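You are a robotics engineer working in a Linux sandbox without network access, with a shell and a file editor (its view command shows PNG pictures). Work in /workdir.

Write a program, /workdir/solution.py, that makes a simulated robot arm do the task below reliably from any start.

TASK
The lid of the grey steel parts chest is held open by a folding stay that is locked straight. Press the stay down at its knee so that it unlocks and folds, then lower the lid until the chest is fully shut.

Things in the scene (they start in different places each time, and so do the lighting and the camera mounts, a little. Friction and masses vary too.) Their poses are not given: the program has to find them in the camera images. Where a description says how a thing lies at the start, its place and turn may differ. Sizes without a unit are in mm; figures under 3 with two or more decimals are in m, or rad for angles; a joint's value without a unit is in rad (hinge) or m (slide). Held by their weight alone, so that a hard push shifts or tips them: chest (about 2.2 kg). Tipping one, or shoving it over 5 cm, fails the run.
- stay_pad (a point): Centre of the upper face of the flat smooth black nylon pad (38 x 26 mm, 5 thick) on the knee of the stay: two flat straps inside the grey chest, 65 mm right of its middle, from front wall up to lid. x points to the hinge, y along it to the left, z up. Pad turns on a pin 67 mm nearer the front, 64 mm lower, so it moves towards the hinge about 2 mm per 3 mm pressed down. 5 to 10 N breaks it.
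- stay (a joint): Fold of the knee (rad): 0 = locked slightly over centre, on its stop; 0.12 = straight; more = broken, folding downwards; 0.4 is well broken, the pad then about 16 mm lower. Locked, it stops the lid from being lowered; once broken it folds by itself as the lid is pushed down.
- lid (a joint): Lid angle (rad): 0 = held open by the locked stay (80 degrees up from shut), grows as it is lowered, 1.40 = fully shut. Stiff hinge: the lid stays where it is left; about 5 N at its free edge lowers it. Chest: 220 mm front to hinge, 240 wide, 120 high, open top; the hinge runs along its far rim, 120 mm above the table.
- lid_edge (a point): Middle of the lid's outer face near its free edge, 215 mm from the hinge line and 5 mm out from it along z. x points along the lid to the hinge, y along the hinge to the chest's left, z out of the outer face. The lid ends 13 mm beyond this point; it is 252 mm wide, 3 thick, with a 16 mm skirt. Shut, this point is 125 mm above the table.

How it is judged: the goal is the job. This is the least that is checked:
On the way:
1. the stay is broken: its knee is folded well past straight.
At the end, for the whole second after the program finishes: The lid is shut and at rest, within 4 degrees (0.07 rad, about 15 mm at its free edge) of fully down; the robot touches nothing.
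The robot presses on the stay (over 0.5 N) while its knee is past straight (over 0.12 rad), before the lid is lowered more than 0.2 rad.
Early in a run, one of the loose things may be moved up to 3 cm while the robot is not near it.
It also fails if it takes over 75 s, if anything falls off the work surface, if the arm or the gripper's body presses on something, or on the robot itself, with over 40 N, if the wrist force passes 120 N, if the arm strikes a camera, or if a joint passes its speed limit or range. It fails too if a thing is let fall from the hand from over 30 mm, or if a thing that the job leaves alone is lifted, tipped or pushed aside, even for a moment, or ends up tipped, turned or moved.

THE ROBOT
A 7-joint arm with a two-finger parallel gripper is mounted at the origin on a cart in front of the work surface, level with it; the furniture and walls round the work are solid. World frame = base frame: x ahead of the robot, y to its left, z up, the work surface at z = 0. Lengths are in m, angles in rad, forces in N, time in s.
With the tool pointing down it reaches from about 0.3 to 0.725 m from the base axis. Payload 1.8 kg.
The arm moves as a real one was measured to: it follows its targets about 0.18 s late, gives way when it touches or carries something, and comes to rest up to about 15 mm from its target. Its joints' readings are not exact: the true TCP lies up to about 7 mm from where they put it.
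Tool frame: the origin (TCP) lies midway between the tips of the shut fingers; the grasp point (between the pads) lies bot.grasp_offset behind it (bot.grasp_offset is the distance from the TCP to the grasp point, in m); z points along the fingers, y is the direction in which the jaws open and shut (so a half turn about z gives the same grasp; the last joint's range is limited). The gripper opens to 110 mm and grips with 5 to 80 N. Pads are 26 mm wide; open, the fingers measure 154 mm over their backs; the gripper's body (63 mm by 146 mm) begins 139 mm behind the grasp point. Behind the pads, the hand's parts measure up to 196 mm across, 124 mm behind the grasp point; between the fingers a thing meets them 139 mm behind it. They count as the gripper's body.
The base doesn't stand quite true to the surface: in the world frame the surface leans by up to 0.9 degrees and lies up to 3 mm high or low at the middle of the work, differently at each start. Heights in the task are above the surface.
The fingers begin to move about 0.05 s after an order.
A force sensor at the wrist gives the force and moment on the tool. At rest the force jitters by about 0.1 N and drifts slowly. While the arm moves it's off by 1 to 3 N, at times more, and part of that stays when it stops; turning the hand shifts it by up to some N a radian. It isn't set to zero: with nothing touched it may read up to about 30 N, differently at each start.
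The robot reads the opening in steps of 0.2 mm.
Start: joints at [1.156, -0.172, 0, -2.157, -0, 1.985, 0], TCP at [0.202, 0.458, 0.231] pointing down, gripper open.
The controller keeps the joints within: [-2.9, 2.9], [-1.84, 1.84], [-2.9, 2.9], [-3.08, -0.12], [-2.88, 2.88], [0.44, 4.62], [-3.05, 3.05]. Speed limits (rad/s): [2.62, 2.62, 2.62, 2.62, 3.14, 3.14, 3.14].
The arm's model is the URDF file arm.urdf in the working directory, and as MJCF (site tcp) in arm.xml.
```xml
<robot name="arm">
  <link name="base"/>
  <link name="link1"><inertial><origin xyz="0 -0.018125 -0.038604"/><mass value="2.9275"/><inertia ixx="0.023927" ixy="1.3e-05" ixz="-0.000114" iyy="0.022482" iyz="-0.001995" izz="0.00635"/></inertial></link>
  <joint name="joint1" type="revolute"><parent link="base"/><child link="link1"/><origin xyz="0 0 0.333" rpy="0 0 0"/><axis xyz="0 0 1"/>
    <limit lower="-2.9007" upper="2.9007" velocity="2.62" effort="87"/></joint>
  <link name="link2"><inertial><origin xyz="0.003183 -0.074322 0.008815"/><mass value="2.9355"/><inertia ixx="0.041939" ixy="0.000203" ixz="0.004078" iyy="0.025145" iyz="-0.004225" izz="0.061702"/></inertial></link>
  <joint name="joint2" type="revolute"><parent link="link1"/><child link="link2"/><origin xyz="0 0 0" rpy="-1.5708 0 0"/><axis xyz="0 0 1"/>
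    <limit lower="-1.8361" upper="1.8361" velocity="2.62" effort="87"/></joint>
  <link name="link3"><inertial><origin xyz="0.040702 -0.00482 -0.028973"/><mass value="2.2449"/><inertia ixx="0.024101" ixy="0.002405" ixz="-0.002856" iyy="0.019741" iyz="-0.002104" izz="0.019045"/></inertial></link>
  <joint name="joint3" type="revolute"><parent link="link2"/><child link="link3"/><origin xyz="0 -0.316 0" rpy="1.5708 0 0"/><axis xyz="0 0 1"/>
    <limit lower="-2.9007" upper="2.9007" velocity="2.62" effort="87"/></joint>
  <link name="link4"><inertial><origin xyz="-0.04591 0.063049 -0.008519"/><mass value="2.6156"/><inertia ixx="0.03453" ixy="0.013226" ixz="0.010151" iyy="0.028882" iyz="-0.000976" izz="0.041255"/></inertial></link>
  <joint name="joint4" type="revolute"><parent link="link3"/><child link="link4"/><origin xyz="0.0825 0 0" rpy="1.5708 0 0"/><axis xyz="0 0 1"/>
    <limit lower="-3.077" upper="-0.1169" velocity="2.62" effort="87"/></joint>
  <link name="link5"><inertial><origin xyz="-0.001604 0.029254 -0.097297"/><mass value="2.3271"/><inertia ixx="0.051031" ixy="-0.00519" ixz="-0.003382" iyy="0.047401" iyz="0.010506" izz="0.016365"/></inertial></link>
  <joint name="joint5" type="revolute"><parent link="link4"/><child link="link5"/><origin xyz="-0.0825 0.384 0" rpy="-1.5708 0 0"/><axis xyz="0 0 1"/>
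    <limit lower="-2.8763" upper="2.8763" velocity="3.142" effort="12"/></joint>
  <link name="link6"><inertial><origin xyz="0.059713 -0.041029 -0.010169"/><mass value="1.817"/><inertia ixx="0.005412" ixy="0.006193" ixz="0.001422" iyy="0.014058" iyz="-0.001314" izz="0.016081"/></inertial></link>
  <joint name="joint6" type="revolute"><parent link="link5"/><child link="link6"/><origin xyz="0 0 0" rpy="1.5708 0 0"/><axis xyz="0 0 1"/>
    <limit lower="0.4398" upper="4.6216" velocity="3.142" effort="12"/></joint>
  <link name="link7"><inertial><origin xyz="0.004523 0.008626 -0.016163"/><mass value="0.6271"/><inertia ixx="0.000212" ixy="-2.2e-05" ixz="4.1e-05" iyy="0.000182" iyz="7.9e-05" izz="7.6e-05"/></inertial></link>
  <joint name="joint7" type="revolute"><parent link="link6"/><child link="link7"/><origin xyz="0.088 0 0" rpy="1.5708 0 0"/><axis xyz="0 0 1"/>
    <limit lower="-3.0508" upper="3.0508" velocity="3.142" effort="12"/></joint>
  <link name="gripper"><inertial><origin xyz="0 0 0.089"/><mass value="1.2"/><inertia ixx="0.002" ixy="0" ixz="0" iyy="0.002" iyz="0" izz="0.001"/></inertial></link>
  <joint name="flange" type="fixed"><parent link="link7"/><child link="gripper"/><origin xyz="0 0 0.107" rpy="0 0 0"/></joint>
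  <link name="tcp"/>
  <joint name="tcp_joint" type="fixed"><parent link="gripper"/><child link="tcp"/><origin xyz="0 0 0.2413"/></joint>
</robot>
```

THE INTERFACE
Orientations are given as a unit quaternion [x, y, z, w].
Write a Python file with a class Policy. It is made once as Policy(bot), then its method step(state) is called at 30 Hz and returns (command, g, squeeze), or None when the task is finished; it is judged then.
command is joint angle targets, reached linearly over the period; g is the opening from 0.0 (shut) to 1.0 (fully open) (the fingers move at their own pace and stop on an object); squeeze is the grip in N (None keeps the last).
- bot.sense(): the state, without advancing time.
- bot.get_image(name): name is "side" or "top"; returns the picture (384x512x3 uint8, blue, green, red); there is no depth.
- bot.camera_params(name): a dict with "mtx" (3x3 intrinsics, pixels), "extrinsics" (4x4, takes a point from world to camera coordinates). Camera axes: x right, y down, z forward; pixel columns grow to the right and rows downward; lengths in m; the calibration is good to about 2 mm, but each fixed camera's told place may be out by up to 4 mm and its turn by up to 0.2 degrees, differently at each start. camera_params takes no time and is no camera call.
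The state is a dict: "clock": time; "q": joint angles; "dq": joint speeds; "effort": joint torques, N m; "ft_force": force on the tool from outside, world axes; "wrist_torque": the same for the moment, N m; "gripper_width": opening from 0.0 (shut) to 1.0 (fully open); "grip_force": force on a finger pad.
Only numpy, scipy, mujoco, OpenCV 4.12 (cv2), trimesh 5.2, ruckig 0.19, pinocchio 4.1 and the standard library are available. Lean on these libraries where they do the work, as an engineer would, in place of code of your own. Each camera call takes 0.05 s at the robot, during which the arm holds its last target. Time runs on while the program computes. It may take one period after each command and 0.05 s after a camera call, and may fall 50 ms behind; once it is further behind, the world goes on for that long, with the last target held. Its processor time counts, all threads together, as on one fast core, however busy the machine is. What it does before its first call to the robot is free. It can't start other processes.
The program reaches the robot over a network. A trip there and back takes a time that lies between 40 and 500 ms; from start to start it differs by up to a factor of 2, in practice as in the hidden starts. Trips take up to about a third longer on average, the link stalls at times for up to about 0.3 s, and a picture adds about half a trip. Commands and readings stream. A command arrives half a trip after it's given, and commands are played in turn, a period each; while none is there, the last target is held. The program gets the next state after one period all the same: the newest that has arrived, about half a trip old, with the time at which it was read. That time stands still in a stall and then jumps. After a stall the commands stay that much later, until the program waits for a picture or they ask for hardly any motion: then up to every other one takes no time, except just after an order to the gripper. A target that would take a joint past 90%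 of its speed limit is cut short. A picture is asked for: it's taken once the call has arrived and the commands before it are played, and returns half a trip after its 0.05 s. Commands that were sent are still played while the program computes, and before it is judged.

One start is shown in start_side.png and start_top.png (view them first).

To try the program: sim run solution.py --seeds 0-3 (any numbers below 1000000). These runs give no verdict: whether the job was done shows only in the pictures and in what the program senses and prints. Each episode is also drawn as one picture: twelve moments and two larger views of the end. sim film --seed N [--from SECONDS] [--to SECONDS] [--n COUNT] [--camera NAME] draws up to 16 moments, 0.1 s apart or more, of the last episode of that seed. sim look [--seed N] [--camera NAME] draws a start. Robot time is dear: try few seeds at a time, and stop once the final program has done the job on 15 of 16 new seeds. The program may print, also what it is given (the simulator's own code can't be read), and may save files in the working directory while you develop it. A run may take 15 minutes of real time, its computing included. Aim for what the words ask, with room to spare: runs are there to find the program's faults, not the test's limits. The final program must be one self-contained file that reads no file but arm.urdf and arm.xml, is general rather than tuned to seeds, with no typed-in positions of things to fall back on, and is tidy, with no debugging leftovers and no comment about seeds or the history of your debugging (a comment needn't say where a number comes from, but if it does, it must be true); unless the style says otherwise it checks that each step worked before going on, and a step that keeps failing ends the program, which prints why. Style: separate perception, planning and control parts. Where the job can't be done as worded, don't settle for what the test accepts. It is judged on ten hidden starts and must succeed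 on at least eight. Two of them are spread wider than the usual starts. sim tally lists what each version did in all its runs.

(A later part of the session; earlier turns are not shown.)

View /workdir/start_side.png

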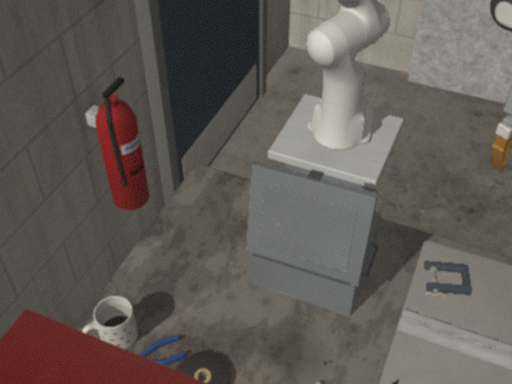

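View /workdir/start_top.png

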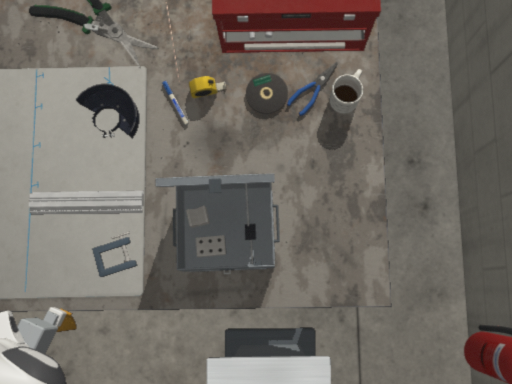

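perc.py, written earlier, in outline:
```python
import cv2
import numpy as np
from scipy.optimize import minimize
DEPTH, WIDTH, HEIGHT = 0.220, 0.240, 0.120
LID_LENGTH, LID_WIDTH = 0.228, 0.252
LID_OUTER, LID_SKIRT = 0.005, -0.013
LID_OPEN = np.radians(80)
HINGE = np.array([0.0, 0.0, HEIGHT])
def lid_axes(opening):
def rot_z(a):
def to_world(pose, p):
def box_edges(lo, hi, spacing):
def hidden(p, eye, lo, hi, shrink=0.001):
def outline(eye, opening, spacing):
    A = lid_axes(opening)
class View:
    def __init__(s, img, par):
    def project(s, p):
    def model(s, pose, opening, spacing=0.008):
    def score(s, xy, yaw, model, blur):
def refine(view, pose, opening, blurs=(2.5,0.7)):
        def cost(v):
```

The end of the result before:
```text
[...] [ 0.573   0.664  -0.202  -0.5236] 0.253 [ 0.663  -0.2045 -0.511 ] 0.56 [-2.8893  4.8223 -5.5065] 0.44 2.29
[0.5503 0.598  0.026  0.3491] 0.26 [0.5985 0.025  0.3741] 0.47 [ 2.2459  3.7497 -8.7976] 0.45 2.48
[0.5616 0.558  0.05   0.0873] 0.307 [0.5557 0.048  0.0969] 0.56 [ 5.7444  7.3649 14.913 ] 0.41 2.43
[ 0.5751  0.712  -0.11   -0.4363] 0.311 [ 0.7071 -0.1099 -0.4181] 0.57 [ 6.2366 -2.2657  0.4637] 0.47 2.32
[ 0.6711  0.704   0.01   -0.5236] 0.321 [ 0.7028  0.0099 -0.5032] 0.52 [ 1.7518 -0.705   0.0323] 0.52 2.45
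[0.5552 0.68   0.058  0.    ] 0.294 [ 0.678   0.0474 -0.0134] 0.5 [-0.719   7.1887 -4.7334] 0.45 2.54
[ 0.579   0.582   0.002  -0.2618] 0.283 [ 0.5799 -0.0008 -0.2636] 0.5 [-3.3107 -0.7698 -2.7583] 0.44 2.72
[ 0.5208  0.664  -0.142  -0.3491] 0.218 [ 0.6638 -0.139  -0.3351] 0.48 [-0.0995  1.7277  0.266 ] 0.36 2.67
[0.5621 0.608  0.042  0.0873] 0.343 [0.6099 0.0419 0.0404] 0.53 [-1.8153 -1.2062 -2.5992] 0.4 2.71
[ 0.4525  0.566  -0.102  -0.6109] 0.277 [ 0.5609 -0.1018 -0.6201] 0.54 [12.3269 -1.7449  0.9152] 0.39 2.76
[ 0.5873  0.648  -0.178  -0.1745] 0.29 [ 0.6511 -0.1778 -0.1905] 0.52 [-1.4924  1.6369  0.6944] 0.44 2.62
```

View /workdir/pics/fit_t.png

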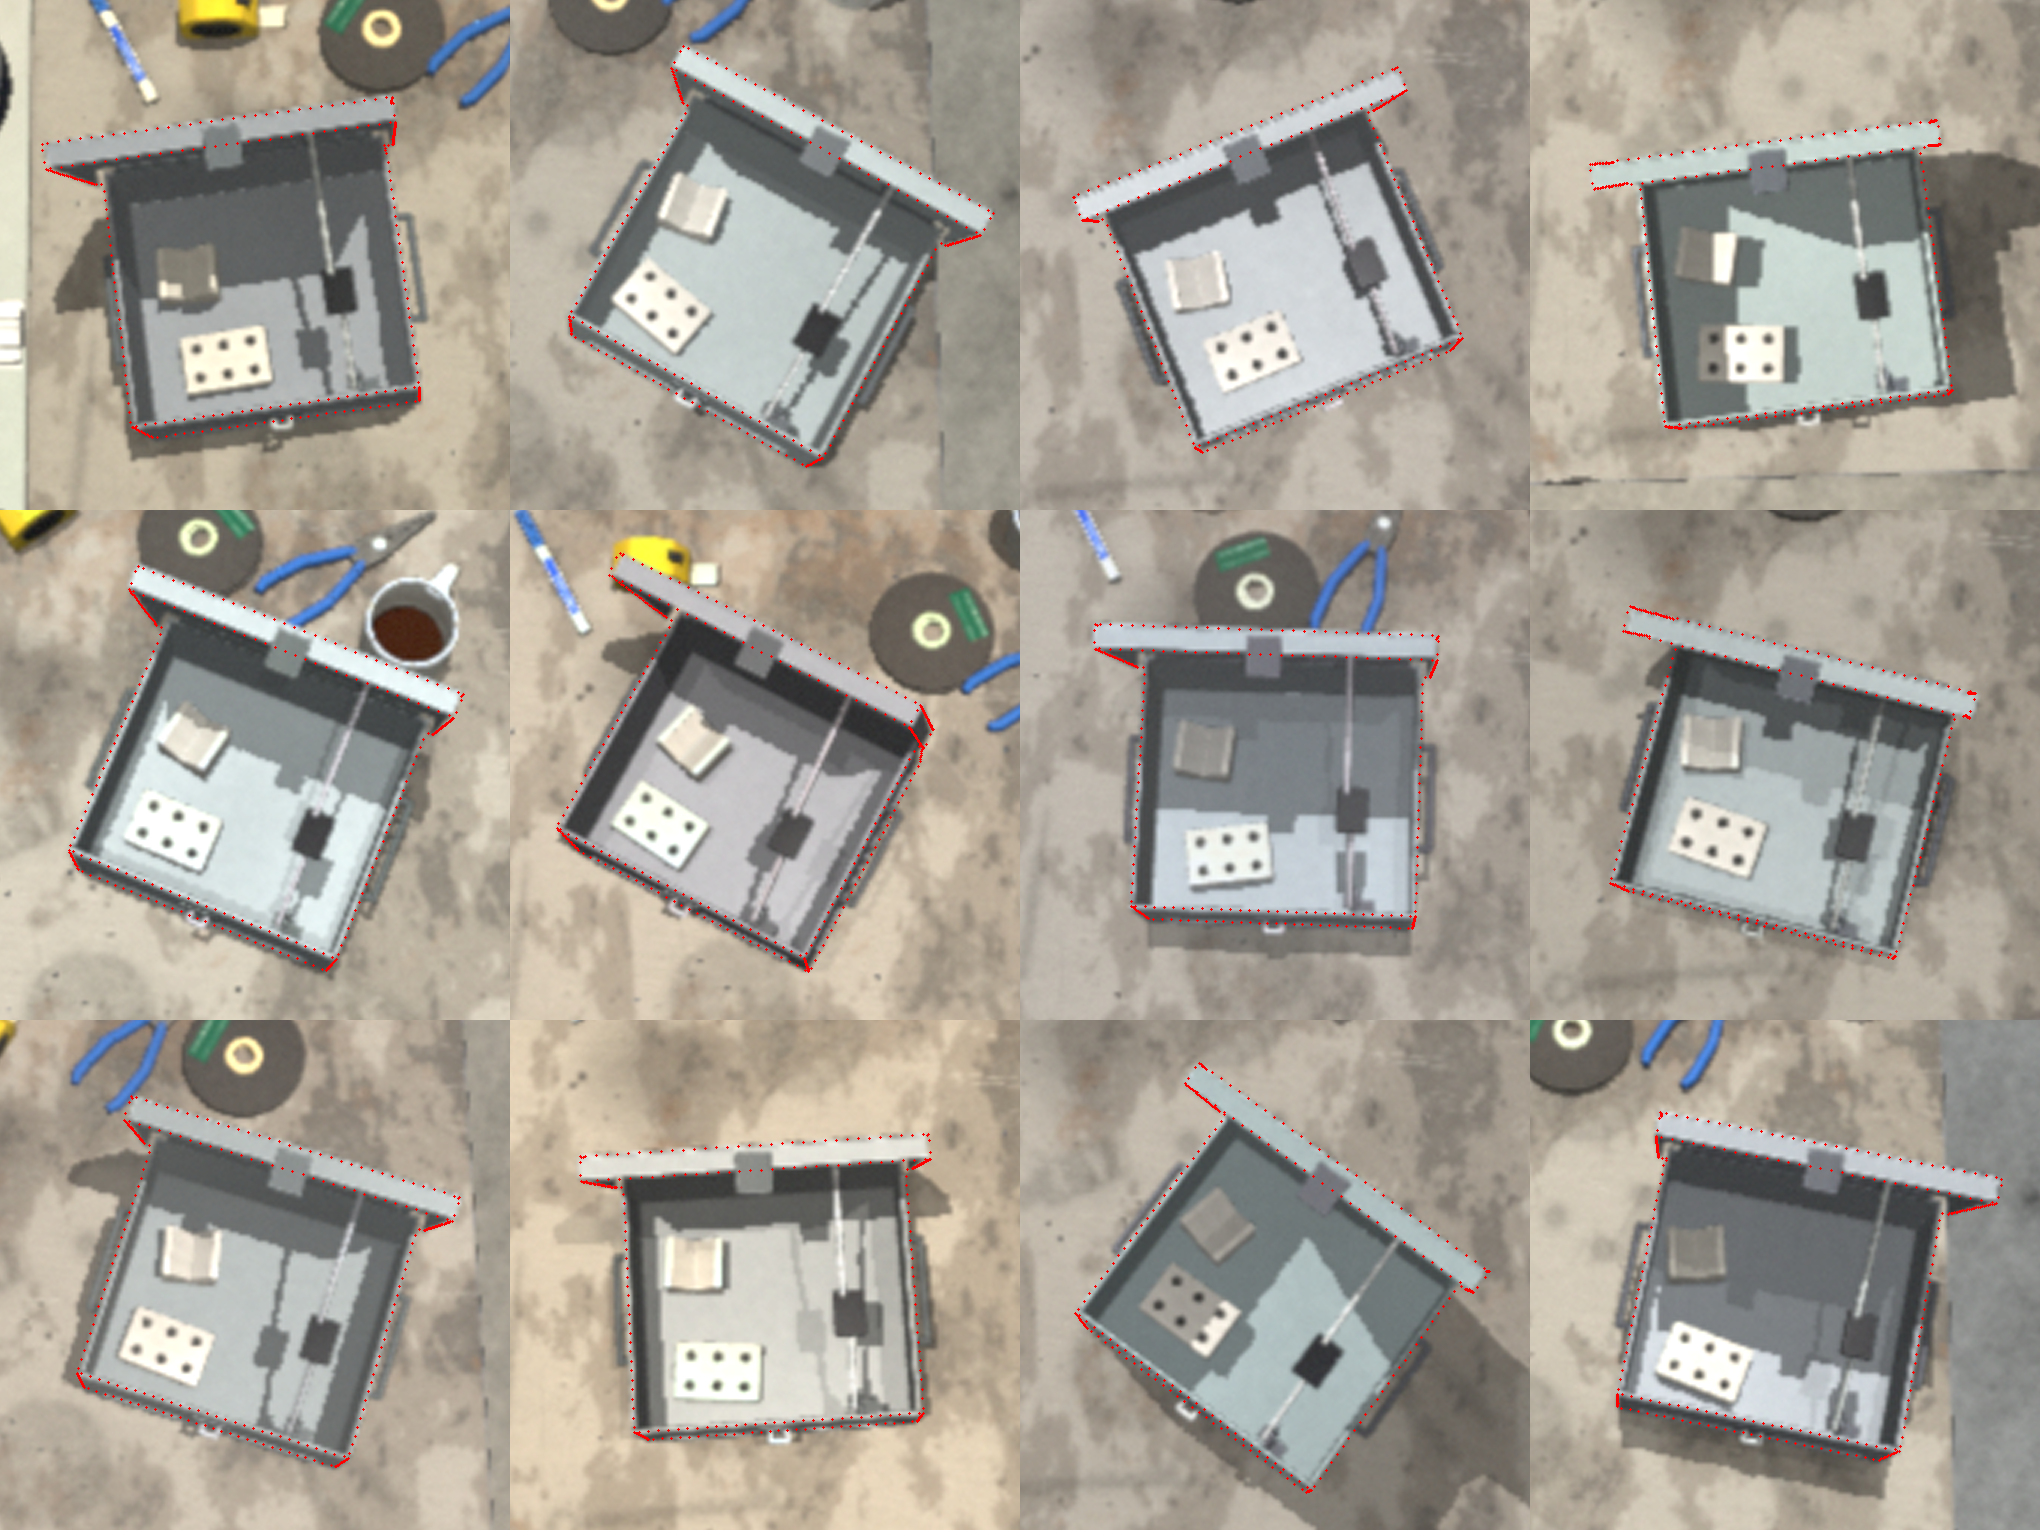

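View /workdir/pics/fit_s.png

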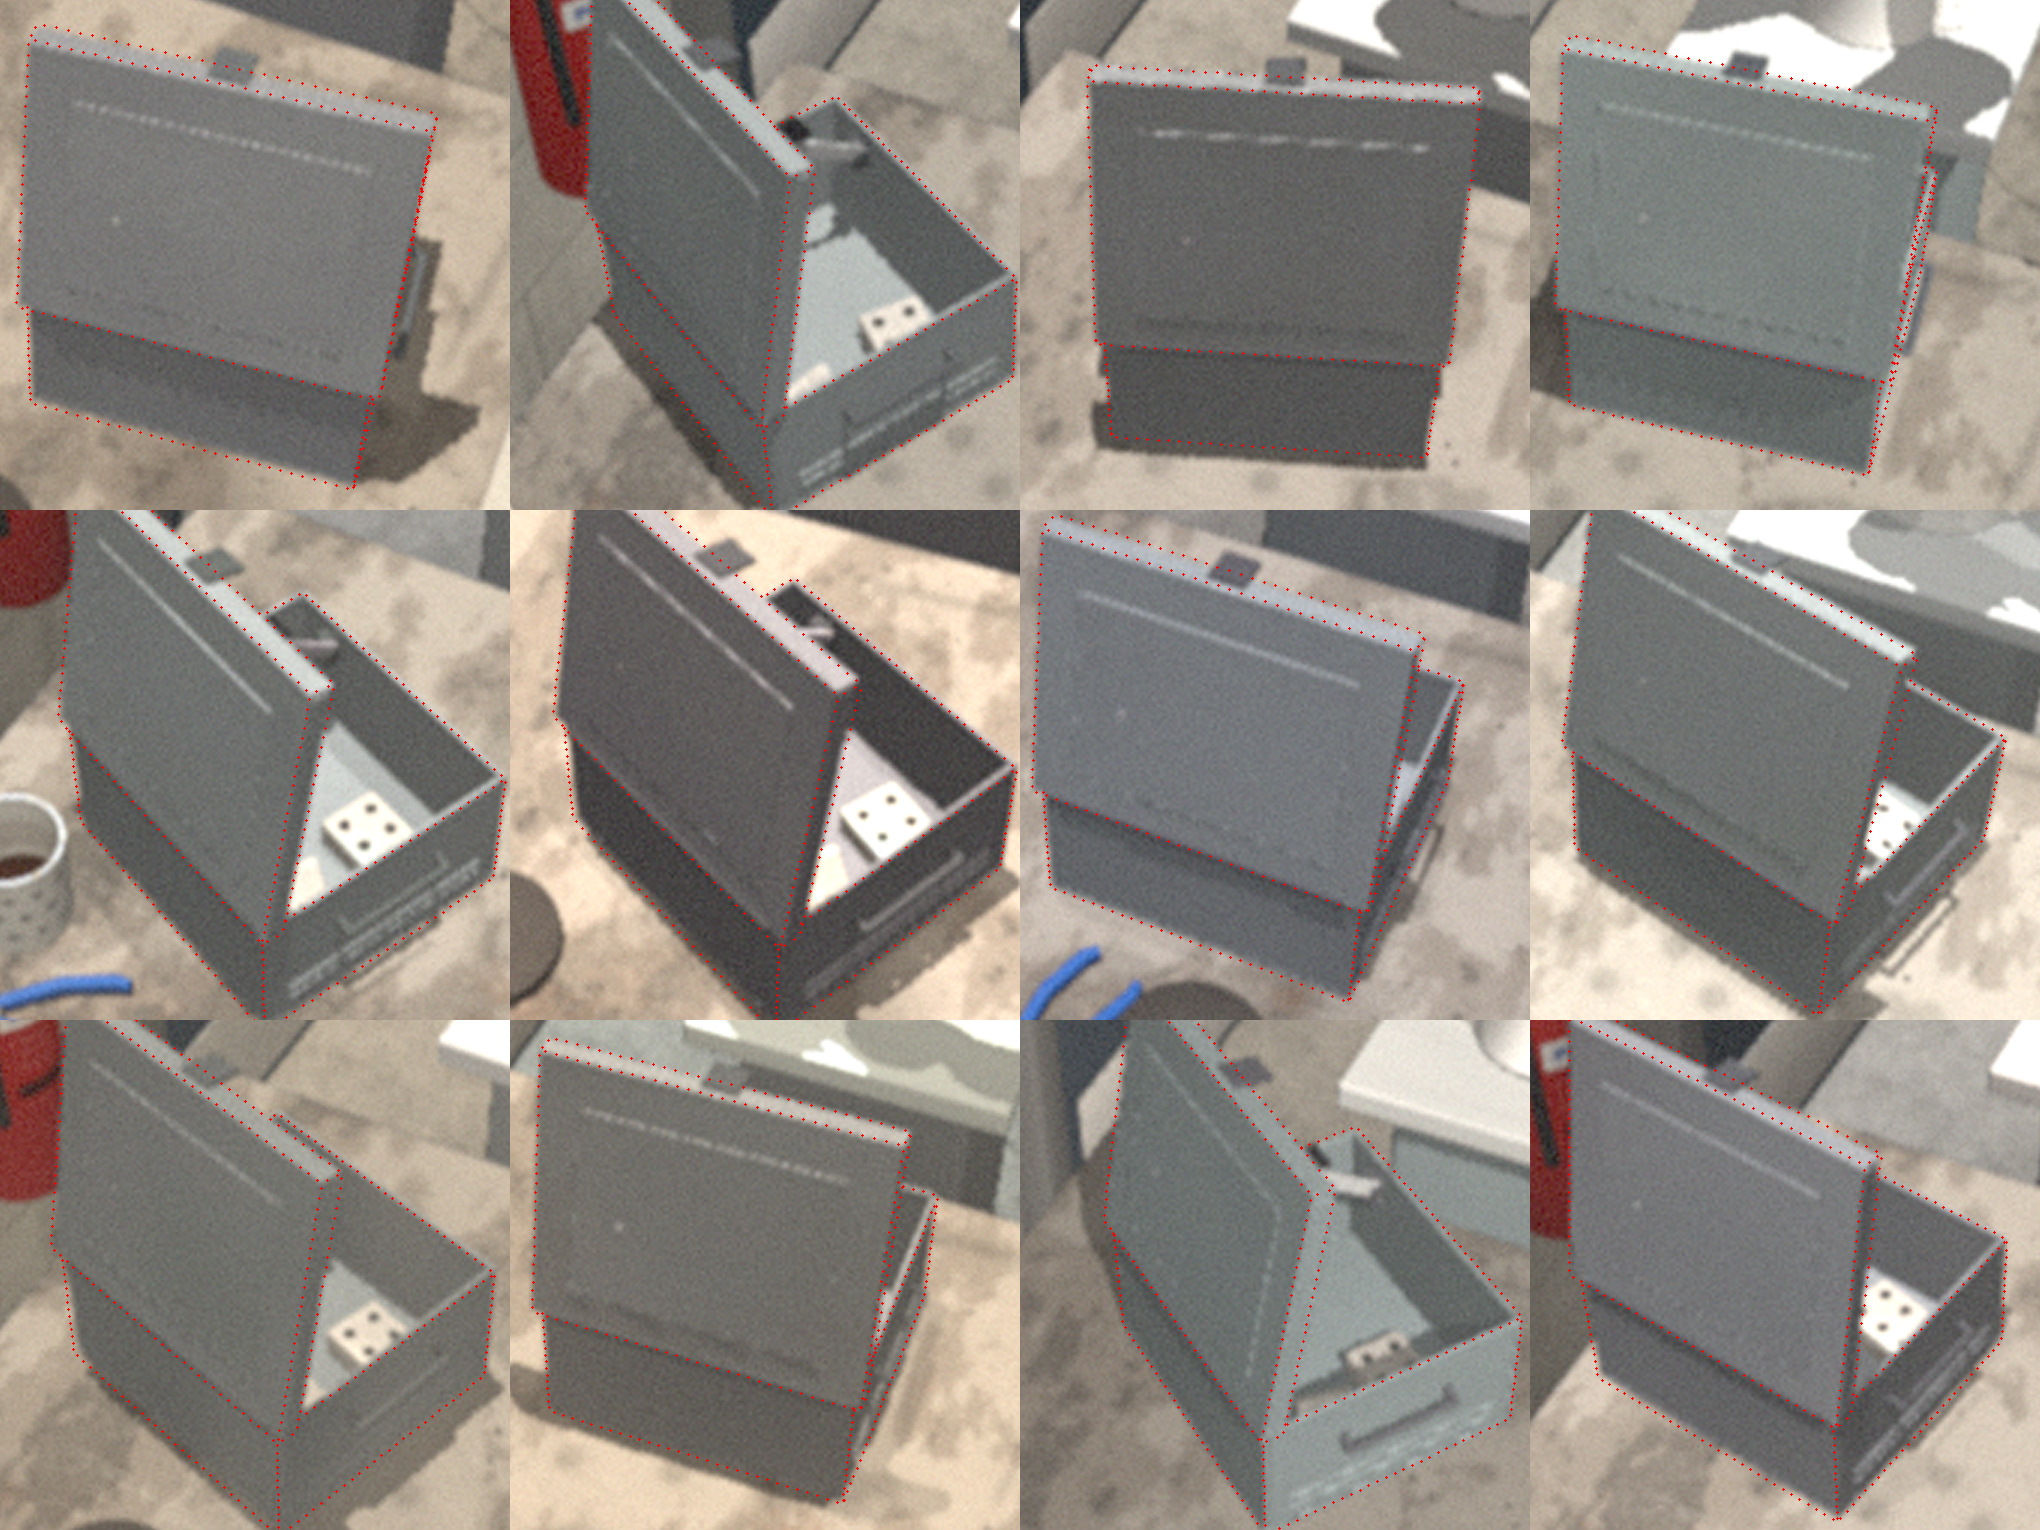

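```bash
cd /workdir; cat > t2.py <<'E'
from perc import *
import perc,pickle,glob
np.set_printoptions(precision=4,suppress=True,linewidth=150)
D=[pickle.load(open(f,'rb')) for f in sorted(glob.glob('data/c*.pkl'))]
R=pickle.load(open('data/fits.pk','rb'))
V=[(View(d['top'],d['top_p']),View(d['side'],d['side_p'])) for d in D]
for sk in(-0.014,-0.012,-0.011,-0.010,-0.009):
    perc.LID_SKIRT=sk
    print(sk,np.mean([[refine(v,p,LID_OPEN,(0.7,))[1] for v,p in zip(vv,pp)] for vv,pp in zip(V,R)],0))
perc.LID_SKIRT=-0.011
R=[[refine(v,p,LID_OPEN,(0.7,))[0] for v,p in zip(vv,pp)] for vv,pp in zip(V,R)]
def padm(c):
    p,d=box_edges(np.array([-.019,-.013,-.001]),np.array([.019,.013,0]),.004);k=d[:,2]==0
    return p[k]+c,d[k]
for z in np.arange(.14,.19,.005):
    out=[]
    for (v,_),(p,_) in zip(V,R):
        g=np.mgrid[-.165:-.115:.001,-.08:-.05:.001].reshape(2,-1).T
        sc=v.score(p[:2]+g@rot_z(p[2])[:2,:2].T,p[2],padm([0,0,z]),0.7)
        out.append([*g[sc.argmax()],sc.max()])
    out=np.array(out);print(round(z,3),out.mean(0),out.std(0))
# side view pad, start 1
v,p=V[1][1],R[1][1]
for z in(.15,.16,.17):print(z,v.project(to_world(p,[-.14,-.065,z])))
print('seen',115+420/5,140+(1100-850)/5)
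E
python3 t2.py
```

```text
-0.014 [0.5147 0.4289]
-0.012 [0.5233 0.4346]
-0.011 [0.5198 0.4357]
-0.01 [0.5132 0.4352]
-0.009 [0.5018 0.4332]
0.14 [-0.1342 -0.0644  0.5069] [0.0008 0.0017 0.0768]
0.145 [-0.1349 -0.0646  0.5067] [0.0006 0.0017 0.0761]
0.15 [-0.1356 -0.0646  0.5055] [0.0008 0.0015 0.0762]
0.155 [-0.1363 -0.0644  0.5058] [0.0006 0.0013 0.0754]
0.16 [-0.1368 -0.0643  0.5049] [0.0007 0.001  0.0742]
0.165 [-0.1376 -0.0643  0.5043] [0.0009 0.001  0.0744]
0.17 [-0.1381 -0.0642  0.504 ] [0.001  0.001  0.0744]
0.175 [-0.1389 -0.0642  0.5031] [0.0008 0.0011 0.0737]
0.18 [-0.1395 -0.0641  0.5017] [0.0012 0.001  0.0729]
0.185 [-0.1405 -0.064   0.5   ] [0.0012 0.0014 0.0724]
0.15 [196.3082 196.8657]
0.16 [196.0468 193.782 ]
0.17 [195.7829 190.6684]
seen 199.0 190.0
```

```bash
cd /workdir; cat > solution.py <<'E'
"""Break the chest's folding stay with the shut fingers, then push the lid shut.

Perception  fits a wireframe of the chest to the edges in both cameras.
Planning    turns the chest's pose into tool poses and joint paths.
Control     streams those paths, trims the arm's sag and watches the wrist force.
Policy      runs the steps in turn and checks each one.

Chest frame: origin on the table under the middle of the hinge, x from the front
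wall to the hinge, y to the left, z up. A chest pose is (x, y, yaw) in the world.
"""
from collections import deque
from dataclasses import dataclass

import cv2
import mujoco
import numpy as np
from ruckig import InputParameter, Ruckig, Trajectory
from scipy.optimize import minimize
from scipy.spatial.transform import Rotation

PERIOD = 1 / 30
UP = np.array([0.0, 0.0, 1.0])


class StepFailed(Exception):
    """A step of the job did not work; the message says why."""


# ------------------------------------------------------------------ geometry

HINGE = np.array([0.0, 0.0, 0.120])
BODY_BOX = np.array([[-0.220, -0.120, 0.0], [0.0, 0.120, 0.120]])
LID_BOX = np.array([[0.0, -0.126, -0.011], [0.228, 0.126, 0.005]])  # in the lid's axes
LID_OPEN = np.radians(80)                      # openings are measured up from shut
PAD_BOX = np.array([[-0.019, -0.013, -0.002], [0.019, 0.013, 0.0]])
PAD_LOCKED = np.array([-0.138, -0.065, 0.168])  # x and z measured in camera pictures
PAD_ARM = np.array([0.067, 0.0, 0.064])         # from the stay's front pin to the pad
FINGER_HALF_WIDTH = 0.013


def rot_y(angle):
    c, s = np.cos(angle), np.sin(angle)
    return np.array([[c, 0, s], [0, 1, 0], [-s, 0, c]])


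def rot_z(angle):
    c, s = np.cos(angle), np.sin(angle)
    return np.array([[c, -s, 0], [s, c, 0], [0, 0, 1]])


def to_world(pose, points):
    return np.asarray(points) @ rot_z(pose[2]).T + [pose[0], pose[1], 0.0]


def to_chest(pose, points):
    return (np.asarray(points) - [pose[0], pose[1], 0.0]) @ rot_z(pose[2])


def lid_axes(opening):
    """Rows: along the lid from the hinge, along the hinge, out of the outer face."""
    c, s = np.cos(opening), np.sin(opening)
    return np.array([[-c, 0, s], [0, 1, 0], [s, 0, c]])


def pad_centre(swing):
    """The pad's centre once its strap has swung down by `swing` from locked."""
    return PAD_LOCKED - PAD_ARM + rot_y(swing) @ PAD_ARM


# ---------------------------------------------------------------- perception

COARSE, FINE = 2.5, 0.7     # blur of the edge fields, pixels


def box_edges(box, spacing):
    """Sample points along a box's twelve edges, and the edges' directions there."""
    points, directions = [], []
    for axis in range(3):
        length = box[1, axis] - box[0, axis]
        count = max(1, round(length / spacing))
        b, c = (axis + 1) % 3, (axis + 2) % 3
        for u in box[:, b]:
            for v in box[:, c]:
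                p = np.empty((count, 3))
                p[:, axis] = box[0, axis] + (np.arange(count) + 0.5) / count * length
                p[:, b], p[:, c] = u, v
                points.append(p)
                directions.append(np.tile(np.eye(3)[axis], (count, 1)))
    return np.vstack(points), np.vstack(directions)


def hidden_by(box, points, eye):
    """Which of the points the box hides from the eye."""
    rays = eye - points
    rays[np.abs(rays) < 1e-9] = 1e-9
    a, b = (box[0] + 0.001 - points) / rays, (box[1] - 0.001 - points) / rays
    return np.maximum(np.minimum(a, b).max(1), 0) < np.maximum(a, b).min(1)


def pad_outline(swing):
    points, directions = box_edges(PAD_BOX, 0.004)
    level = directions[:, 2] == 0
    turn = rot_y(swing).T
    return points[level] @ turn + pad_centre(swing), directions[level] @ turn


class View:
    """One picture, as a field of oriented edges to hold outlines against."""

    def __init__(self, image, params):
        extrinsics = np.asarray(params["extrinsics"])
        self.projection = np.asarray(params["mtx"]) @ extrinsics[:3]
        self.eye = -extrinsics[:3, :3].T @ extrinsics[:3, 3]
        log = np.log(image.astype(np.float32) + 10)
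        brightness = cv2.GaussianBlur(log.mean(2), (0, 0), 0.6)
        tint = cv2.GaussianBlur(2 * (log[..., 0] - log[..., 2]), (0, 0), 1.0)
        channels = np.dstack([brightness, tint])
        gx = cv2.Scharr(channels, -1, 1, 0, scale=1 / 32)
        gy = cv2.Scharr(channels, -1, 0, 1, scale=1 / 32)
        xx, yy, xy = (gx * gx).sum(2), (gy * gy).sum(2), (gx * gy).sum(2)
        size = np.sqrt(xx + yy)
        # Doubled-angle form: blind to an edge's sign, and saturating with its contrast.
        field = np.dstack([xx - yy, 2 * xy]) / ((size + 0.01) * (size + 0.06))[..., None]
        self.fields = {blur: cv2.GaussianBlur(field, (0, 0), blur) for blur in (COARSE, FINE)}

    def project(self, points):
        h = points @ self.projection[:, :3].T + self.projection[:, 3]
        return h[..., :2] / h[..., 2:]

    def chest_outline(self, pose, opening, spacing=0.008):
        """The edges of body and lid that this camera can see, in the chest frame."""
        eye, axes = to_chest(pose, self.eye), lid_axes(opening)
        body, lid = box_edges(BODY_BOX, spacing), box_edges(LID_BOX, spacing)
        points = np.vstack([body[0], lid[0] @ axes + HINGE])
        directions = np.vstack([body[1], lid[1] @ axes])
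        hidden = hidden_by(BODY_BOX, points, eye)
        hidden |= hidden_by(LID_BOX, (points - HINGE) @ axes.T, axes @ (eye - HINGE))
        return points[~hidden], directions[~hidden]

    def match(self, outline, places, yaw, blur):
        """How well the outline lies on edges (up to 1), for each of some nearby places."""
        points, directions = (part @ rot_z(yaw).T for part in outline)
        origins = np.c_[places, np.zeros(len(places))]
        middle = points + origins.mean(0)
        tangents = self.project(middle + 1e-3 * directions) - self.project(middle)
        lengths = np.hypot(*tangents.T)
        weights = np.minimum(1.5 * lengths / lengths.max(), 1)
        angles = 2 * np.arctan2(tangents[:, 1], tangents[:, 0])
        pixels = self.project(points + origins[:, None]).astype(np.float32)
        field = cv2.remap(self.fields[blur], pixels, None, cv2.INTER_LINEAR)
        along = field[..., 0] @ (weights * np.cos(angles)) + field[..., 1] @ (weights * np.sin(angles))
        return -along / weights.sum()

    def match_at(self, outline, pose, blur=FINE):
        return self.match(outline, pose[None, :2], pose[2], blur)[0]

    def refine(self, pose, opening):
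        """The best chest pose near the given one, and its match."""
        unit = np.array([0.004, 0.004, 0.025])
        options = dict(initial_simplex=np.vstack([np.zeros(3), np.eye(3)]), xatol=0.05, fatol=1e-3)
        for blur in (COARSE, FINE):
            outline = self.chest_outline(pose, opening)
            best = minimize(lambda v: -self.match_at(outline, pose + v * unit, blur),
                            np.zeros(3), method="Nelder-Mead", options=options)
            pose = pose + best.x * unit
        return pose, -best.fun


@dataclass
class Sighting:
    """The chest as seen at one moment. Each camera has its own calibration error,
    so each keeps its own fit; the arm goes by their weighted mean."""
    top_pose: np.ndarray
    side_pose: np.ndarray
    opening: float
    swing: float

    @property
    def pose(self):
        return 0.65 * self.top_pose + 0.35 * self.side_pose


MIN_MATCH = 0.25


def grid_search(views, centres, half_size, yaws, opening):
    """The best chest pose on square grids round the centres."""
    offsets = np.mgrid[-half_size:half_size:0.009, -half_size:half_size:0.009].reshape(2, -1).T
    best_match, best_pose = -np.inf, None
    for centre in centres:
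        places = centre + offsets
        for yaw in yaws:
            match = sum(view.match(view.chest_outline((*centre, yaw), opening, 0.03), places, yaw, COARSE)
                        for view in views)
            if match.max() > best_match:
                best_match, best_pose = match.max(), np.array([*places[match.argmax()], yaw])
    return best_pose


def search_workspace(views):
    """A rough pose of the open chest, wherever the arm could work on it."""
    centres = np.array([(x, y) for x in (0.5, 0.76) for y in (-0.26, 0.0, 0.26)])
    return grid_search(views, centres, 0.135, np.radians(np.arange(-75, 76, 5)), LID_OPEN)


def search_near(views, pose, opening):
    return grid_search(views, [pose[:2]], 0.054, pose[2] + np.radians(np.arange(-15, 16, 3)), opening)


def fit_opening(views, poses):
    openings = np.radians(np.arange(0, 86, 1.0))
    match = [sum(view.match_at(view.chest_outline(pose, opening, 0.012), pose)
                 for view, pose in zip(views, poses)) for opening in openings]
    return openings[np.argmax(match)]


def fit_swing(top, pose):
    """How far the pad has swung down from locked."""
    swings = np.arange(-0.1, 0.8, 0.01)
    places = to_world(pose, np.outer([-0.002, 0.0, 0.002], [0, 1, 0]))[:, :2]
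    match = [top.match(pad_outline(swing), places, pose[2], FINE).max() for swing in swings]
    return swings[np.argmax(match)]


def find_chest(top, side, last=None):
    """Find the chest, starting from the last sighting if there is one."""
    views = (top, side)
    if last is None:
        opening, rough = LID_OPEN, search_workspace(views)
    else:
        opening = fit_opening(views, (last.top_pose, last.side_pose))
        rough = search_near(views, last.pose, opening)
    poses, matches = zip(*(view.refine(rough, opening) for view in views))
    if min(matches) < MIN_MATCH or np.linalg.norm(poses[0][:2] - poses[1][:2]) > 0.025:
        raise StepFailed("the cameras do not show the chest clearly")
    return Sighting(*poses, fit_opening(views, poses), fit_swing(top, poses[0]))


def chest_shift(side, sighting):
    """How far the chest's corners have moved since the sighting, by the side camera."""
    pose, _ = side.refine(search_near([side], sighting.side_pose, sighting.opening), sighting.opening)
    return np.linalg.norm(to_world(pose, BODY_BOX) - to_world(sighting.side_pose, BODY_BOX), axis=1).max()


# ------------------------------------------------------------------ planning

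CRUISE_HEIGHT = 0.41        # the fingertips clear the open lid
PRESS_TILT = np.radians(10)
PUSH_TILT = np.radians(20)


class Kinematics:
    def __init__(self):
        self.model = mujoco.MjModel.from_xml_path("arm.xml")
        self.data = mujoco.MjData(self.model)
        self.tcp = self.model.site("tcp").id
        self.limits = self.model.jnt_range + [0.1, -0.1]

    def forward(self, q):
        self.data.qpos[:] = q
        mujoco.mj_kinematics(self.model, self.data)
        return self.data.site_xpos[self.tcp].copy(), self.data.site_xmat[self.tcp].reshape(3, 3).copy()

    def inverse(self, position, rotation, seed):
        """Joint angles for a tool pose, near the seed, with the elbow kept upright."""
        q, jacobian = np.array(seed, float), np.zeros((6, 7))
        free = [0, 1, 3, 4, 5, 6]
        for _ in range(100):
            p, r = self.forward(q)
            error = np.r_[position - p, Rotation.from_matrix(rotation @ r.T).as_rotvec()]
            if np.abs(error).max() < 2e-5:
                return q
            mujoco.mj_comPos(self.model, self.data)
            mujoco.mj_jacSite(self.model, self.data, jacobian[:3], jacobian[3:], self.tcp)
            j = jacobian[:, free]
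            step = j.T @ np.linalg.solve(j @ j.T + 1e-4 * np.eye(6), error)
            q[free] += step * min(1, 0.3 / np.abs(step).max())
            q = np.clip(q, *self.limits.T)
        raise StepFailed(f"the arm cannot reach {np.round(position, 3)}")


def profile(start, goal, speed, acceleration):
    """A smooth straight move from rest to rest, one sample per period."""
    count = len(start)
    request, trajectory = InputParameter(count), Trajectory(count)
    request.current_position, request.target_position = list(start), list(goal)
    request.max_velocity = [speed] * count
    request.max_acceleration = [acceleration] * count
    request.max_jerk = [6 * acceleration] * count
    request.synchronization = type(request.synchronization).Phase
    Ruckig(count).calculate(request, trajectory)
    times = np.arange(PERIOD, trajectory.duration + PERIOD, PERIOD)
    return [np.array(trajectory.at_time(min(t, trajectory.duration))[0]) for t in times]


def ramp(start, goal, speed, acceleration):
    return [sample[0] for sample in profile([start], [goal], speed, acceleration)]


def line(start, goal, rotation, speed):
    length = np.linalg.norm(goal - start)
    return [(start + (goal - start) * s / length, rotation) for s in ramp(0, length, speed, 0.6)]


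def tool_rotation(yaw, tilt):
    """Fingers down and leaning `tilt` towards the hinge, jaws along the hinge."""
    return rot_z(yaw) @ rot_y(-tilt) @ np.diag([1.0, -1.0, -1.0])


def at_cruise_height(position):
    return np.array([position[0], position[1], CRUISE_HEIGHT])


def press_pose(pose, offset, swing=0.0):
    """The fingertips at an offset (chest frame) from the pad."""
    return to_world(pose, pad_centre(swing) + offset), tool_rotation(pose[2], PRESS_TILT)


def push_pose(pose, opening):
    """The fingertips' near corner on the lid's outer face at this opening.

    The contact creeps towards the hinge while the lid is steep, so that friction
    holds the chest down instead of helping to tip it."""
    radius = np.interp(opening, [0.5, LID_OPEN], [0.190, 0.205])
    tilt = np.interp(opening, [0.2, 1.0], [0.0, PUSH_TILT])
    corner = HINGE + np.array([radius, 0.0, LID_BOX[1, 2]]) @ lid_axes(opening)
    tip = corner + rot_y(-tilt) @ [FINGER_HALF_WIDTH, 0.0, 0.0]
    return to_world(pose, tip), tool_rotation(pose[2], tilt)


# ------------------------------------------------------------------- control

class Arm:
    """Motions, as generators that yield one joint target per period."""

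    TRIM_GAIN = 1.0         # 1/s, low enough for the link's delay
    TRIM_LIMIT = 0.025

    def __init__(self, kinematics, state):
        self.kinematics = kinematics
        self.state = state
        self.target = np.array(state["q"], float)
        self.target[2] = 0.0
        self.goal, self.rotation = kinematics.forward(self.target)
        self.trim = np.zeros(3)
        self.recent_goals = deque([self.goal], maxlen=30)
        self.recent_forces = deque([state["ft_force"]], maxlen=3)
        self.force_zero = np.array(state["ft_force"], float)

    def update(self, state):
        self.state = state
        self.recent_forces.append(state["ft_force"])

    @property
    def position(self):
        return self.kinematics.forward(self.state["q"])[0]

    @property
    def force(self):
        return np.mean(self.recent_forces, axis=0) - self.force_zero

    def zero_force(self):
        self.force_zero = np.mean(self.recent_forces, axis=0)

    def aim(self, goal, rotation, trim=True):
        """The next joint target. The arm's distance from the last second of the path
        is integrated away: that takes out sag without mistaking delay for it."""
        self.goal, self.rotation = goal, rotation
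        self.recent_goals.append(goal)
        if trim:
            errors = np.array(self.recent_goals) - self.position
            nearest = errors[np.linalg.norm(errors, axis=1).argmin()]
            self.trim = np.clip(self.trim + self.TRIM_GAIN * PERIOD * nearest,
                                -self.TRIM_LIMIT, self.TRIM_LIMIT)
        self.target = self.kinematics.inverse(goal + self.trim, rotation, self.target)
        return self.target

    def follow(self, path, until=lambda: False, trim=True):
        """Follow tool poses; returns whether `until` cut the path short."""
        for goal, rotation in path:
            if until():
                return True
            yield self.aim(goal, rotation, trim)
        return False

    def hold(self, seconds, until=lambda: False, trim=True):
        path = [(self.goal, self.rotation)] * round(seconds / PERIOD)
        return (yield from self.follow(path, until, trim))

    def move_to(self, goal, speed, until=lambda: False, trim=True):
        return (yield from self.follow(line(self.goal, goal, self.rotation, speed), until, trim))

    def swing_to(self, goal, rotation):
        """A joint-space move through free air."""
        end = self.kinematics.inverse(goal, rotation, self.target)
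        for self.target in profile(self.target, end, 1.2, 2.5):
            yield self.target
        self.goal, self.rotation, self.trim = goal, rotation, np.zeros(3)
        self.recent_goals = deque([goal], maxlen=30)

    def come_to_rest(self):
        yield from self.hold(0.4, trim=False)
        yield from self.hold(1.5, lambda: np.abs(self.state["dq"]).max() < 0.02, trim=False)

    def settle(self, tolerance=0.002):
        yield from self.come_to_rest()
        yield from self.hold(3.0, lambda: np.linalg.norm(self.goal - self.position) < tolerance)


# ---------------------------------------------------------------------- task

class Policy:
    BROKEN_SWING = 0.16     # the knee is then folded about 0.3 rad
    SHUT_OPENING = 0.04
    ATTEMPTS = 3

    def __init__(self, bot):
        kinematics = Kinematics()
        self.bot = bot
        self.arm = Arm(kinematics, bot.sense())
        self.parking = at_cruise_height(self.arm.goal), self.arm.rotation
        self.chest = None
        self.job = self.run()

    def step(self, state):
        self.arm.update(state)
        target = next(self.job, None)
        return None if target is None else (target, 0.0, 20.0)

    def run(self):
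        try:
            yield from self.withdraw_and_look()
            yield from self.break_stay()
            yield from self.shut_lid()
            print("done: the lid is shut")
        except StepFailed as failure:
            print(f"stopped: {failure}")
            yield from self.arm.move_to(self.arm.goal + 0.05 * UP, 0.1)

    def view(self, name):
        return View(self.bot.get_image(name), self.bot.camera_params(name))

    def withdraw_and_look(self):
        """Rise, swing out of the cameras' way and find the chest."""
        yield from self.arm.move_to(at_cruise_height(self.arm.goal), 0.25, trim=False)
        yield from self.arm.swing_to(*self.parking)
        for attempt in range(self.ATTEMPTS):
            try:
                self.chest = find_chest(self.view("top"), self.view("side"), self.chest)
                return
            except StepFailed:
                if attempt == self.ATTEMPTS - 1:
                    raise
                yield from self.arm.hold(0.5, trim=False)

    def break_stay(self):
        for sideways in (0.0, 0.0, 0.012, -0.012):
            hover, rotation = press_pose(self.chest.pose, [0.0, sideways, 0.030])
            yield from self.arm.swing_to(at_cruise_height(hover), rotation)
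            if chest_shift(self.view("side"), self.chest) > 0.006:
                print("the chest has moved: looking again")
            else:
                yield from self.arm.move_to(hover, 0.2, trim=False)
                yield from self.press_pad(sideways)
            yield from self.withdraw_and_look()
            if self.chest.swing > self.BROKEN_SWING:
                return
        raise StepFailed("the stay does not fold")

    def press_pad(self, sideways):
        """Feel for the pad from above, then follow it down along its arc."""
        arm, pose = self.arm, self.chest.pose
        yield from arm.settle()
        arm.zero_force()
        lowest, _ = press_pose(pose, [0.0, sideways, -0.020])
        if not (yield from arm.move_to(lowest, 0.015, lambda: arm.force[2] > 3.0)):
            print("felt no pad")
            return
        height = arm.position[2] - PAD_LOCKED[2]
        arc = [press_pose(pose, [0.0, sideways, height], swing) for swing in ramp(0.05, 0.32, 0.2, 2.0)]
        overloaded = lambda: np.linalg.norm(arm.force) > 25.0
        if not (yield from arm.follow(arc, overloaded)):
            yield from arm.hold(1.0, overloaded)
        yield from arm.move_to(arm.goal + to_world([0, 0, pose[2]], [-0.020, 0.0, 0.040]), 0.1, trim=False)

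    def shut_lid(self):
        for _ in range(self.ATTEMPTS):
            yield from self.push_lid()
            yield from self.withdraw_and_look()
            if self.chest.opening < self.SHUT_OPENING:
                return
        raise StepFailed(f"the lid stays {np.degrees(self.chest.opening):.0f} degrees open")

    def push_lid(self):
        """Reach over the lid, push it down along its arc and seat it."""
        arm, pose = self.arm, self.chest.pose
        first = self.chest.opening + 0.13
        behind, rotation = push_pose(pose, first)
        above = behind - rotation[:, 2] * (CRUISE_HEIGHT - behind[2]) * 0 + UP * (CRUISE_HEIGHT - behind[2])
        yield from arm.swing_to(above, rotation)
        yield from arm.settle(0.004)
        yield from arm.move_to(behind, 0.1)
        yield from arm.settle(0.003)
        arm.zero_force()
        arc = [push_pose(pose, opening) for opening in ramp(first, 0.08, 0.25, 0.5)]
        if (yield from arm.follow(arc, lambda: np.linalg.norm(arm.force) > 18.0)):
            print("the lid resists")
        else:
            seated = lambda: arm.force[2] > 15.0
            yield from arm.move_to(arm.goal - 0.040 * UP, 0.012, seated, trim=False)
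            yield from arm.hold(0.3, trim=False)
        yield from arm.move_to(arm.goal + to_world([0, 0, pose[2]], [0.005, 0.0, 0.030]), 0.1, trim=False)
E
cat > dbg_tail.py <<'E'


import pickle as _pk, sys as _sys
_Base = Policy
class Policy(_Base):
    def __init__(s, bot):
        s.log=[]; s.imgs=[]; s.sights=[]; s._last=None; s._ph=None
        _Base.__init__(s, bot)
    def view(s, name):
        im,p=s.bot.get_image(name), s.bot.camera_params(name)
        s.imgs.append((s.arm.state['clock'],name,im,p))
        return View(im,p)
    def step(s, st):
        r=_Base.step(s, st)
        g=s.job; names=[]
        while g is not None and g.gi_frame is not None:
            names.append(g.gi_code.co_name); g=g.gi_yieldfrom
        a=s.arm
        s.log.append((st['clock'],*a.goal,*a.position,*a.trim,*st['ft_force'],*a.force,*a.target,*st['q'],'/'.join(names[1:])))
        if s.chest is not s._last:
            s._last=c=s.chest; s.sights.append((st['clock'],c.top_pose,c.side_pose,c.opening,c.swing))
            print('t=%.1f'%st['clock'],np.round(c.top_pose,4),np.round(c.side_pose,4),'open %.1f swing %.2f'%(np.degrees(c.opening),c.swing))
        if r is None:
            key='%d_%d'%(s.sights[0][1][0]*1000,s.sights[0][1][1]*1000) if s.sights else 'none'
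            print('log',key)
            _pk.dump((s.log,s.imgs,s.sights),open('/workdir/data/run_%s.pk'%key,'wb'))
        return r
E
cat > t3.py <<'E'
from solution import *
import pickle,glob,time
np.set_printoptions(precision=3,suppress=True,linewidth=150)
D=[pickle.load(open(f,'rb')) for f in sorted(glob.glob('data/c*.pkl'))]
K=Kinematics();q0=D[0]['st']['q'];print(K.forward(q0))
for d in D:
    t=time.process_time()
    top,side=View(d['top'],d['top_p']),View(d['side'],d['side_p'])
    c=find_chest(top,side);t1=time.process_time();c2=find_chest(top,side,c);t2=time.process_time();sh=chest_shift(side,c)
    print(c,(c2.pose-c.pose)*1000,round(sh*1000,1),np.array([t1-t,t2-t1,time.process_time()-t2]))
    p,r=press_pose(c.pose,[0,0,0]);b,rb=push_pose(c.pose,LID_OPEN+.13)
    print('  ',K.inverse(p,r,q0),K.inverse(at_cruise_height(b),rb,q0),K.inverse(*push_pose(c.pose,0),q0))
E
python3 t3.py
```

```text
(array([0.202, 0.458, 0.232]), array([[ 0.403,  0.915,  0.001],
       [ 0.915, -0.403,  0.002],
       [ 0.002, -0.   , -1.   ]]))
Sighting(top_pose=array([0.696, 0.128, 0.123]), side_pose=array([0.7  , 0.123, 0.127]), opening=np.float64(1.3962634015954636), swing=np.float64(-0.01000000000000005)) [-0.033 -0.091 -1.105] 0.1 [1.342 0.217 0.017]
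   [ 0.074 -0.06   0.    -2.256  0.012  2.37  -0.058] [ 0.188  0.152  0.    -1.44  -0.023  1.94   0.068] [ 0.197  0.028  0.    -2.211 -0.     2.239  0.073]
Sighting(top_pose=array([ 0.662, -0.204, -0.511]), side_pose=array([ 0.66 , -0.199, -0.513]), opening=np.float64(1.3962634015954636), swing=np.float64(-5.551115123125783e-17)) [-0.006  0.075  0.332] 0.2 [1.341 0.216 0.018]
   [-0.346 -0.134  0.    -2.339 -0.041  2.377  0.193] [-0.261  0.101  0.    -1.504 -0.091  1.943  0.269] [-0.224 -0.005  0.    -2.252 -0.     2.247  0.287]
Sighting(top_pose=array([0.598, 0.024, 0.372]), side_pose=array([0.6  , 0.029, 0.366]), opening=np.float64(1.3962634015954636), swing=np.float64(0.019999999999999934)) [-0.019 -0.131  0.218] 0.1 [1.314 0.213 0.019]
   [-0.22  -0.242  0.    -2.445  0.136  2.344 -0.679] [-0.019 -0.187  0.    -1.839  0.141  1.973 -0.424] [-0.088 -0.251  0.    -2.527 -0.     2.277 -0.458]
Sighting(top_pose=array([0.555, 0.048, 0.097]), side_pose=array([0.561, 0.055, 0.111]), opening=np.float64(1.3962634015954636), swing=np.float64(0.019999999999999934)) [-0.08  -0.089  0.772] 0.0 [1.375 0.217 0.018]
   [-0.086 -0.504  0.    -2.688  0.046  2.355 -0.217] [ 0.088 -0.329  0.    -1.988  0.005  2.008 -0.015] [ 0.085 -0.421  0.    -2.685 -0.     2.264 -0.017]
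Sighting(top_pose=array([ 0.706, -0.109, -0.417]), side_pose=array([ 0.713, -0.112, -0.416]), opening=np.float64(1.3962634015954636), swing=np.float64(-5.551115123125783e-17)) [-0.082 -0.111 -0.676] 0.1 [1.468 0.223 0.019]
   [-0.184 -0.064  0.    -2.258 -0.057  2.364  0.271] [-0.112  0.2    0.    -1.372 -0.109  1.903  0.323] [-0.071  0.074  0.    -2.153 -0.     2.227  0.346]
Sighting(top_pose=array([ 0.702,  0.01 , -0.502]), side_pose=array([ 0.704,  0.01 , -0.501]), opening=np.float64(1.3962634015954636), swing=np.float64(-0.01000000000000005)) [ 0.069 -0.063  0.041] 0.1 [1.292 0.218 0.019]
   [ 0.081 -0.093  0.    -2.285 -0.133  2.333  0.668] [ 0.097  0.191  0.    -1.372 -0.202  1.85   0.626] [ 0.172  0.095  0.    -2.125 -0.     2.22   0.674]
Sighting(top_pose=array([ 0.677,  0.048, -0.012]), side_pose=array([ 0.677,  0.055, -0.018]), opening=np.float64(1.3962634015954636), swing=np.float64(-0.020000000000000046)) [-0.007  0.021  0.901] 0.1 [1.29  0.213 0.018]
   [-0.025 -0.153  0.    -2.361  0.003  2.383 -0.013] [ 0.089  0.049  0.    -1.573 -0.038  1.969  0.111] [ 0.105 -0.053  0.    -2.311 -0.     2.258  0.119]
Sighting(top_pose=array([ 0.579, -0.001, -0.263]), side_pose=array([ 0.576, -0.001, -0.264]), opening=np.float64(1.3962634015954636), swing=np.float64(0.00999999999999994)) [ 0.015  0.082 -0.316] 0.1 [1.36  0.217 0.018]
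   [-0.042 -0.498  0.    -2.683 -0.054  2.354  0.256] [ 0.05  -0.259  0.    -1.916 -0.116  1.987  0.343] [ 0.11  -0.331  0.    -2.605 -0.     2.274  0.374]
Sighting(top_pose=array([ 0.663, -0.139, -0.336]), side_pose=array([ 0.663, -0.137, -0.331]), opening=np.float64(1.3962634015954636), swing=np.float64(-5.551115123125783e-17)) [0.146 0.199 0.348] 0.3 [1.275 0.212 0.019]
   [-0.289 -0.166  0.    -2.375 -0.011  2.383  0.053] [-0.184  0.045  0.    -1.577 -0.056  1.967  0.163] [-0.16  -0.055  0.    -2.313 -0.     2.258  0.174]
Sighting(top_pose=array([0.609, 0.042, 0.038]), side_pose=array([0.608, 0.041, 0.036]), opening=np.float64(1.3962634015954636), swing=np.float64(0.00999999999999994)) [ 0.066 -0.022 -0.157] 0.2 [1.461 0.22  0.021]
   [-0.071 -0.349  0.    -2.557  0.027  2.382 -0.127] [ 0.073 -0.174  0.    -1.832 -0.014  2.007  0.039] [ 0.08  -0.257  0.    -2.534 -0.     2.277  0.043]
Sighting(top_pose=array([ 0.56 , -0.101, -0.62 ]), side_pose=array([ 0.573, -0.103, -0.62 ]), opening=np.float64(1.3962634015954636), swing=np.float64(0.029999999999999943)) [ 0.196 -0.046  0.842] 0.2 [1.326 0.208 0.018]
   [-0.126 -0.51   0.    -2.687 -0.113  2.328  0.566] [-0.091 -0.249  0.    -1.897 -0.187  1.947  0.571] [ 0.003 -0.297  0.    -2.572 -0.     2.276  0.622]
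Sighting(top_pose=array([ 0.65 , -0.178, -0.193]), side_pose=array([ 0.649, -0.176, -0.189]), opening=np.float64(1.3962634015954636), swing=np.float64(-0.01000000000000005)) [0.069 0.004 0.999] 0.1 [1.421 0.212 0.019]
   [-0.423 -0.127  0.    -2.33   0.057  2.373 -0.269] [-0.279  0.031  0.    -1.595  0.032  1.974 -0.094] [-0.292 -0.069  0.    -2.329 -0.     2.26  -0.101]
```

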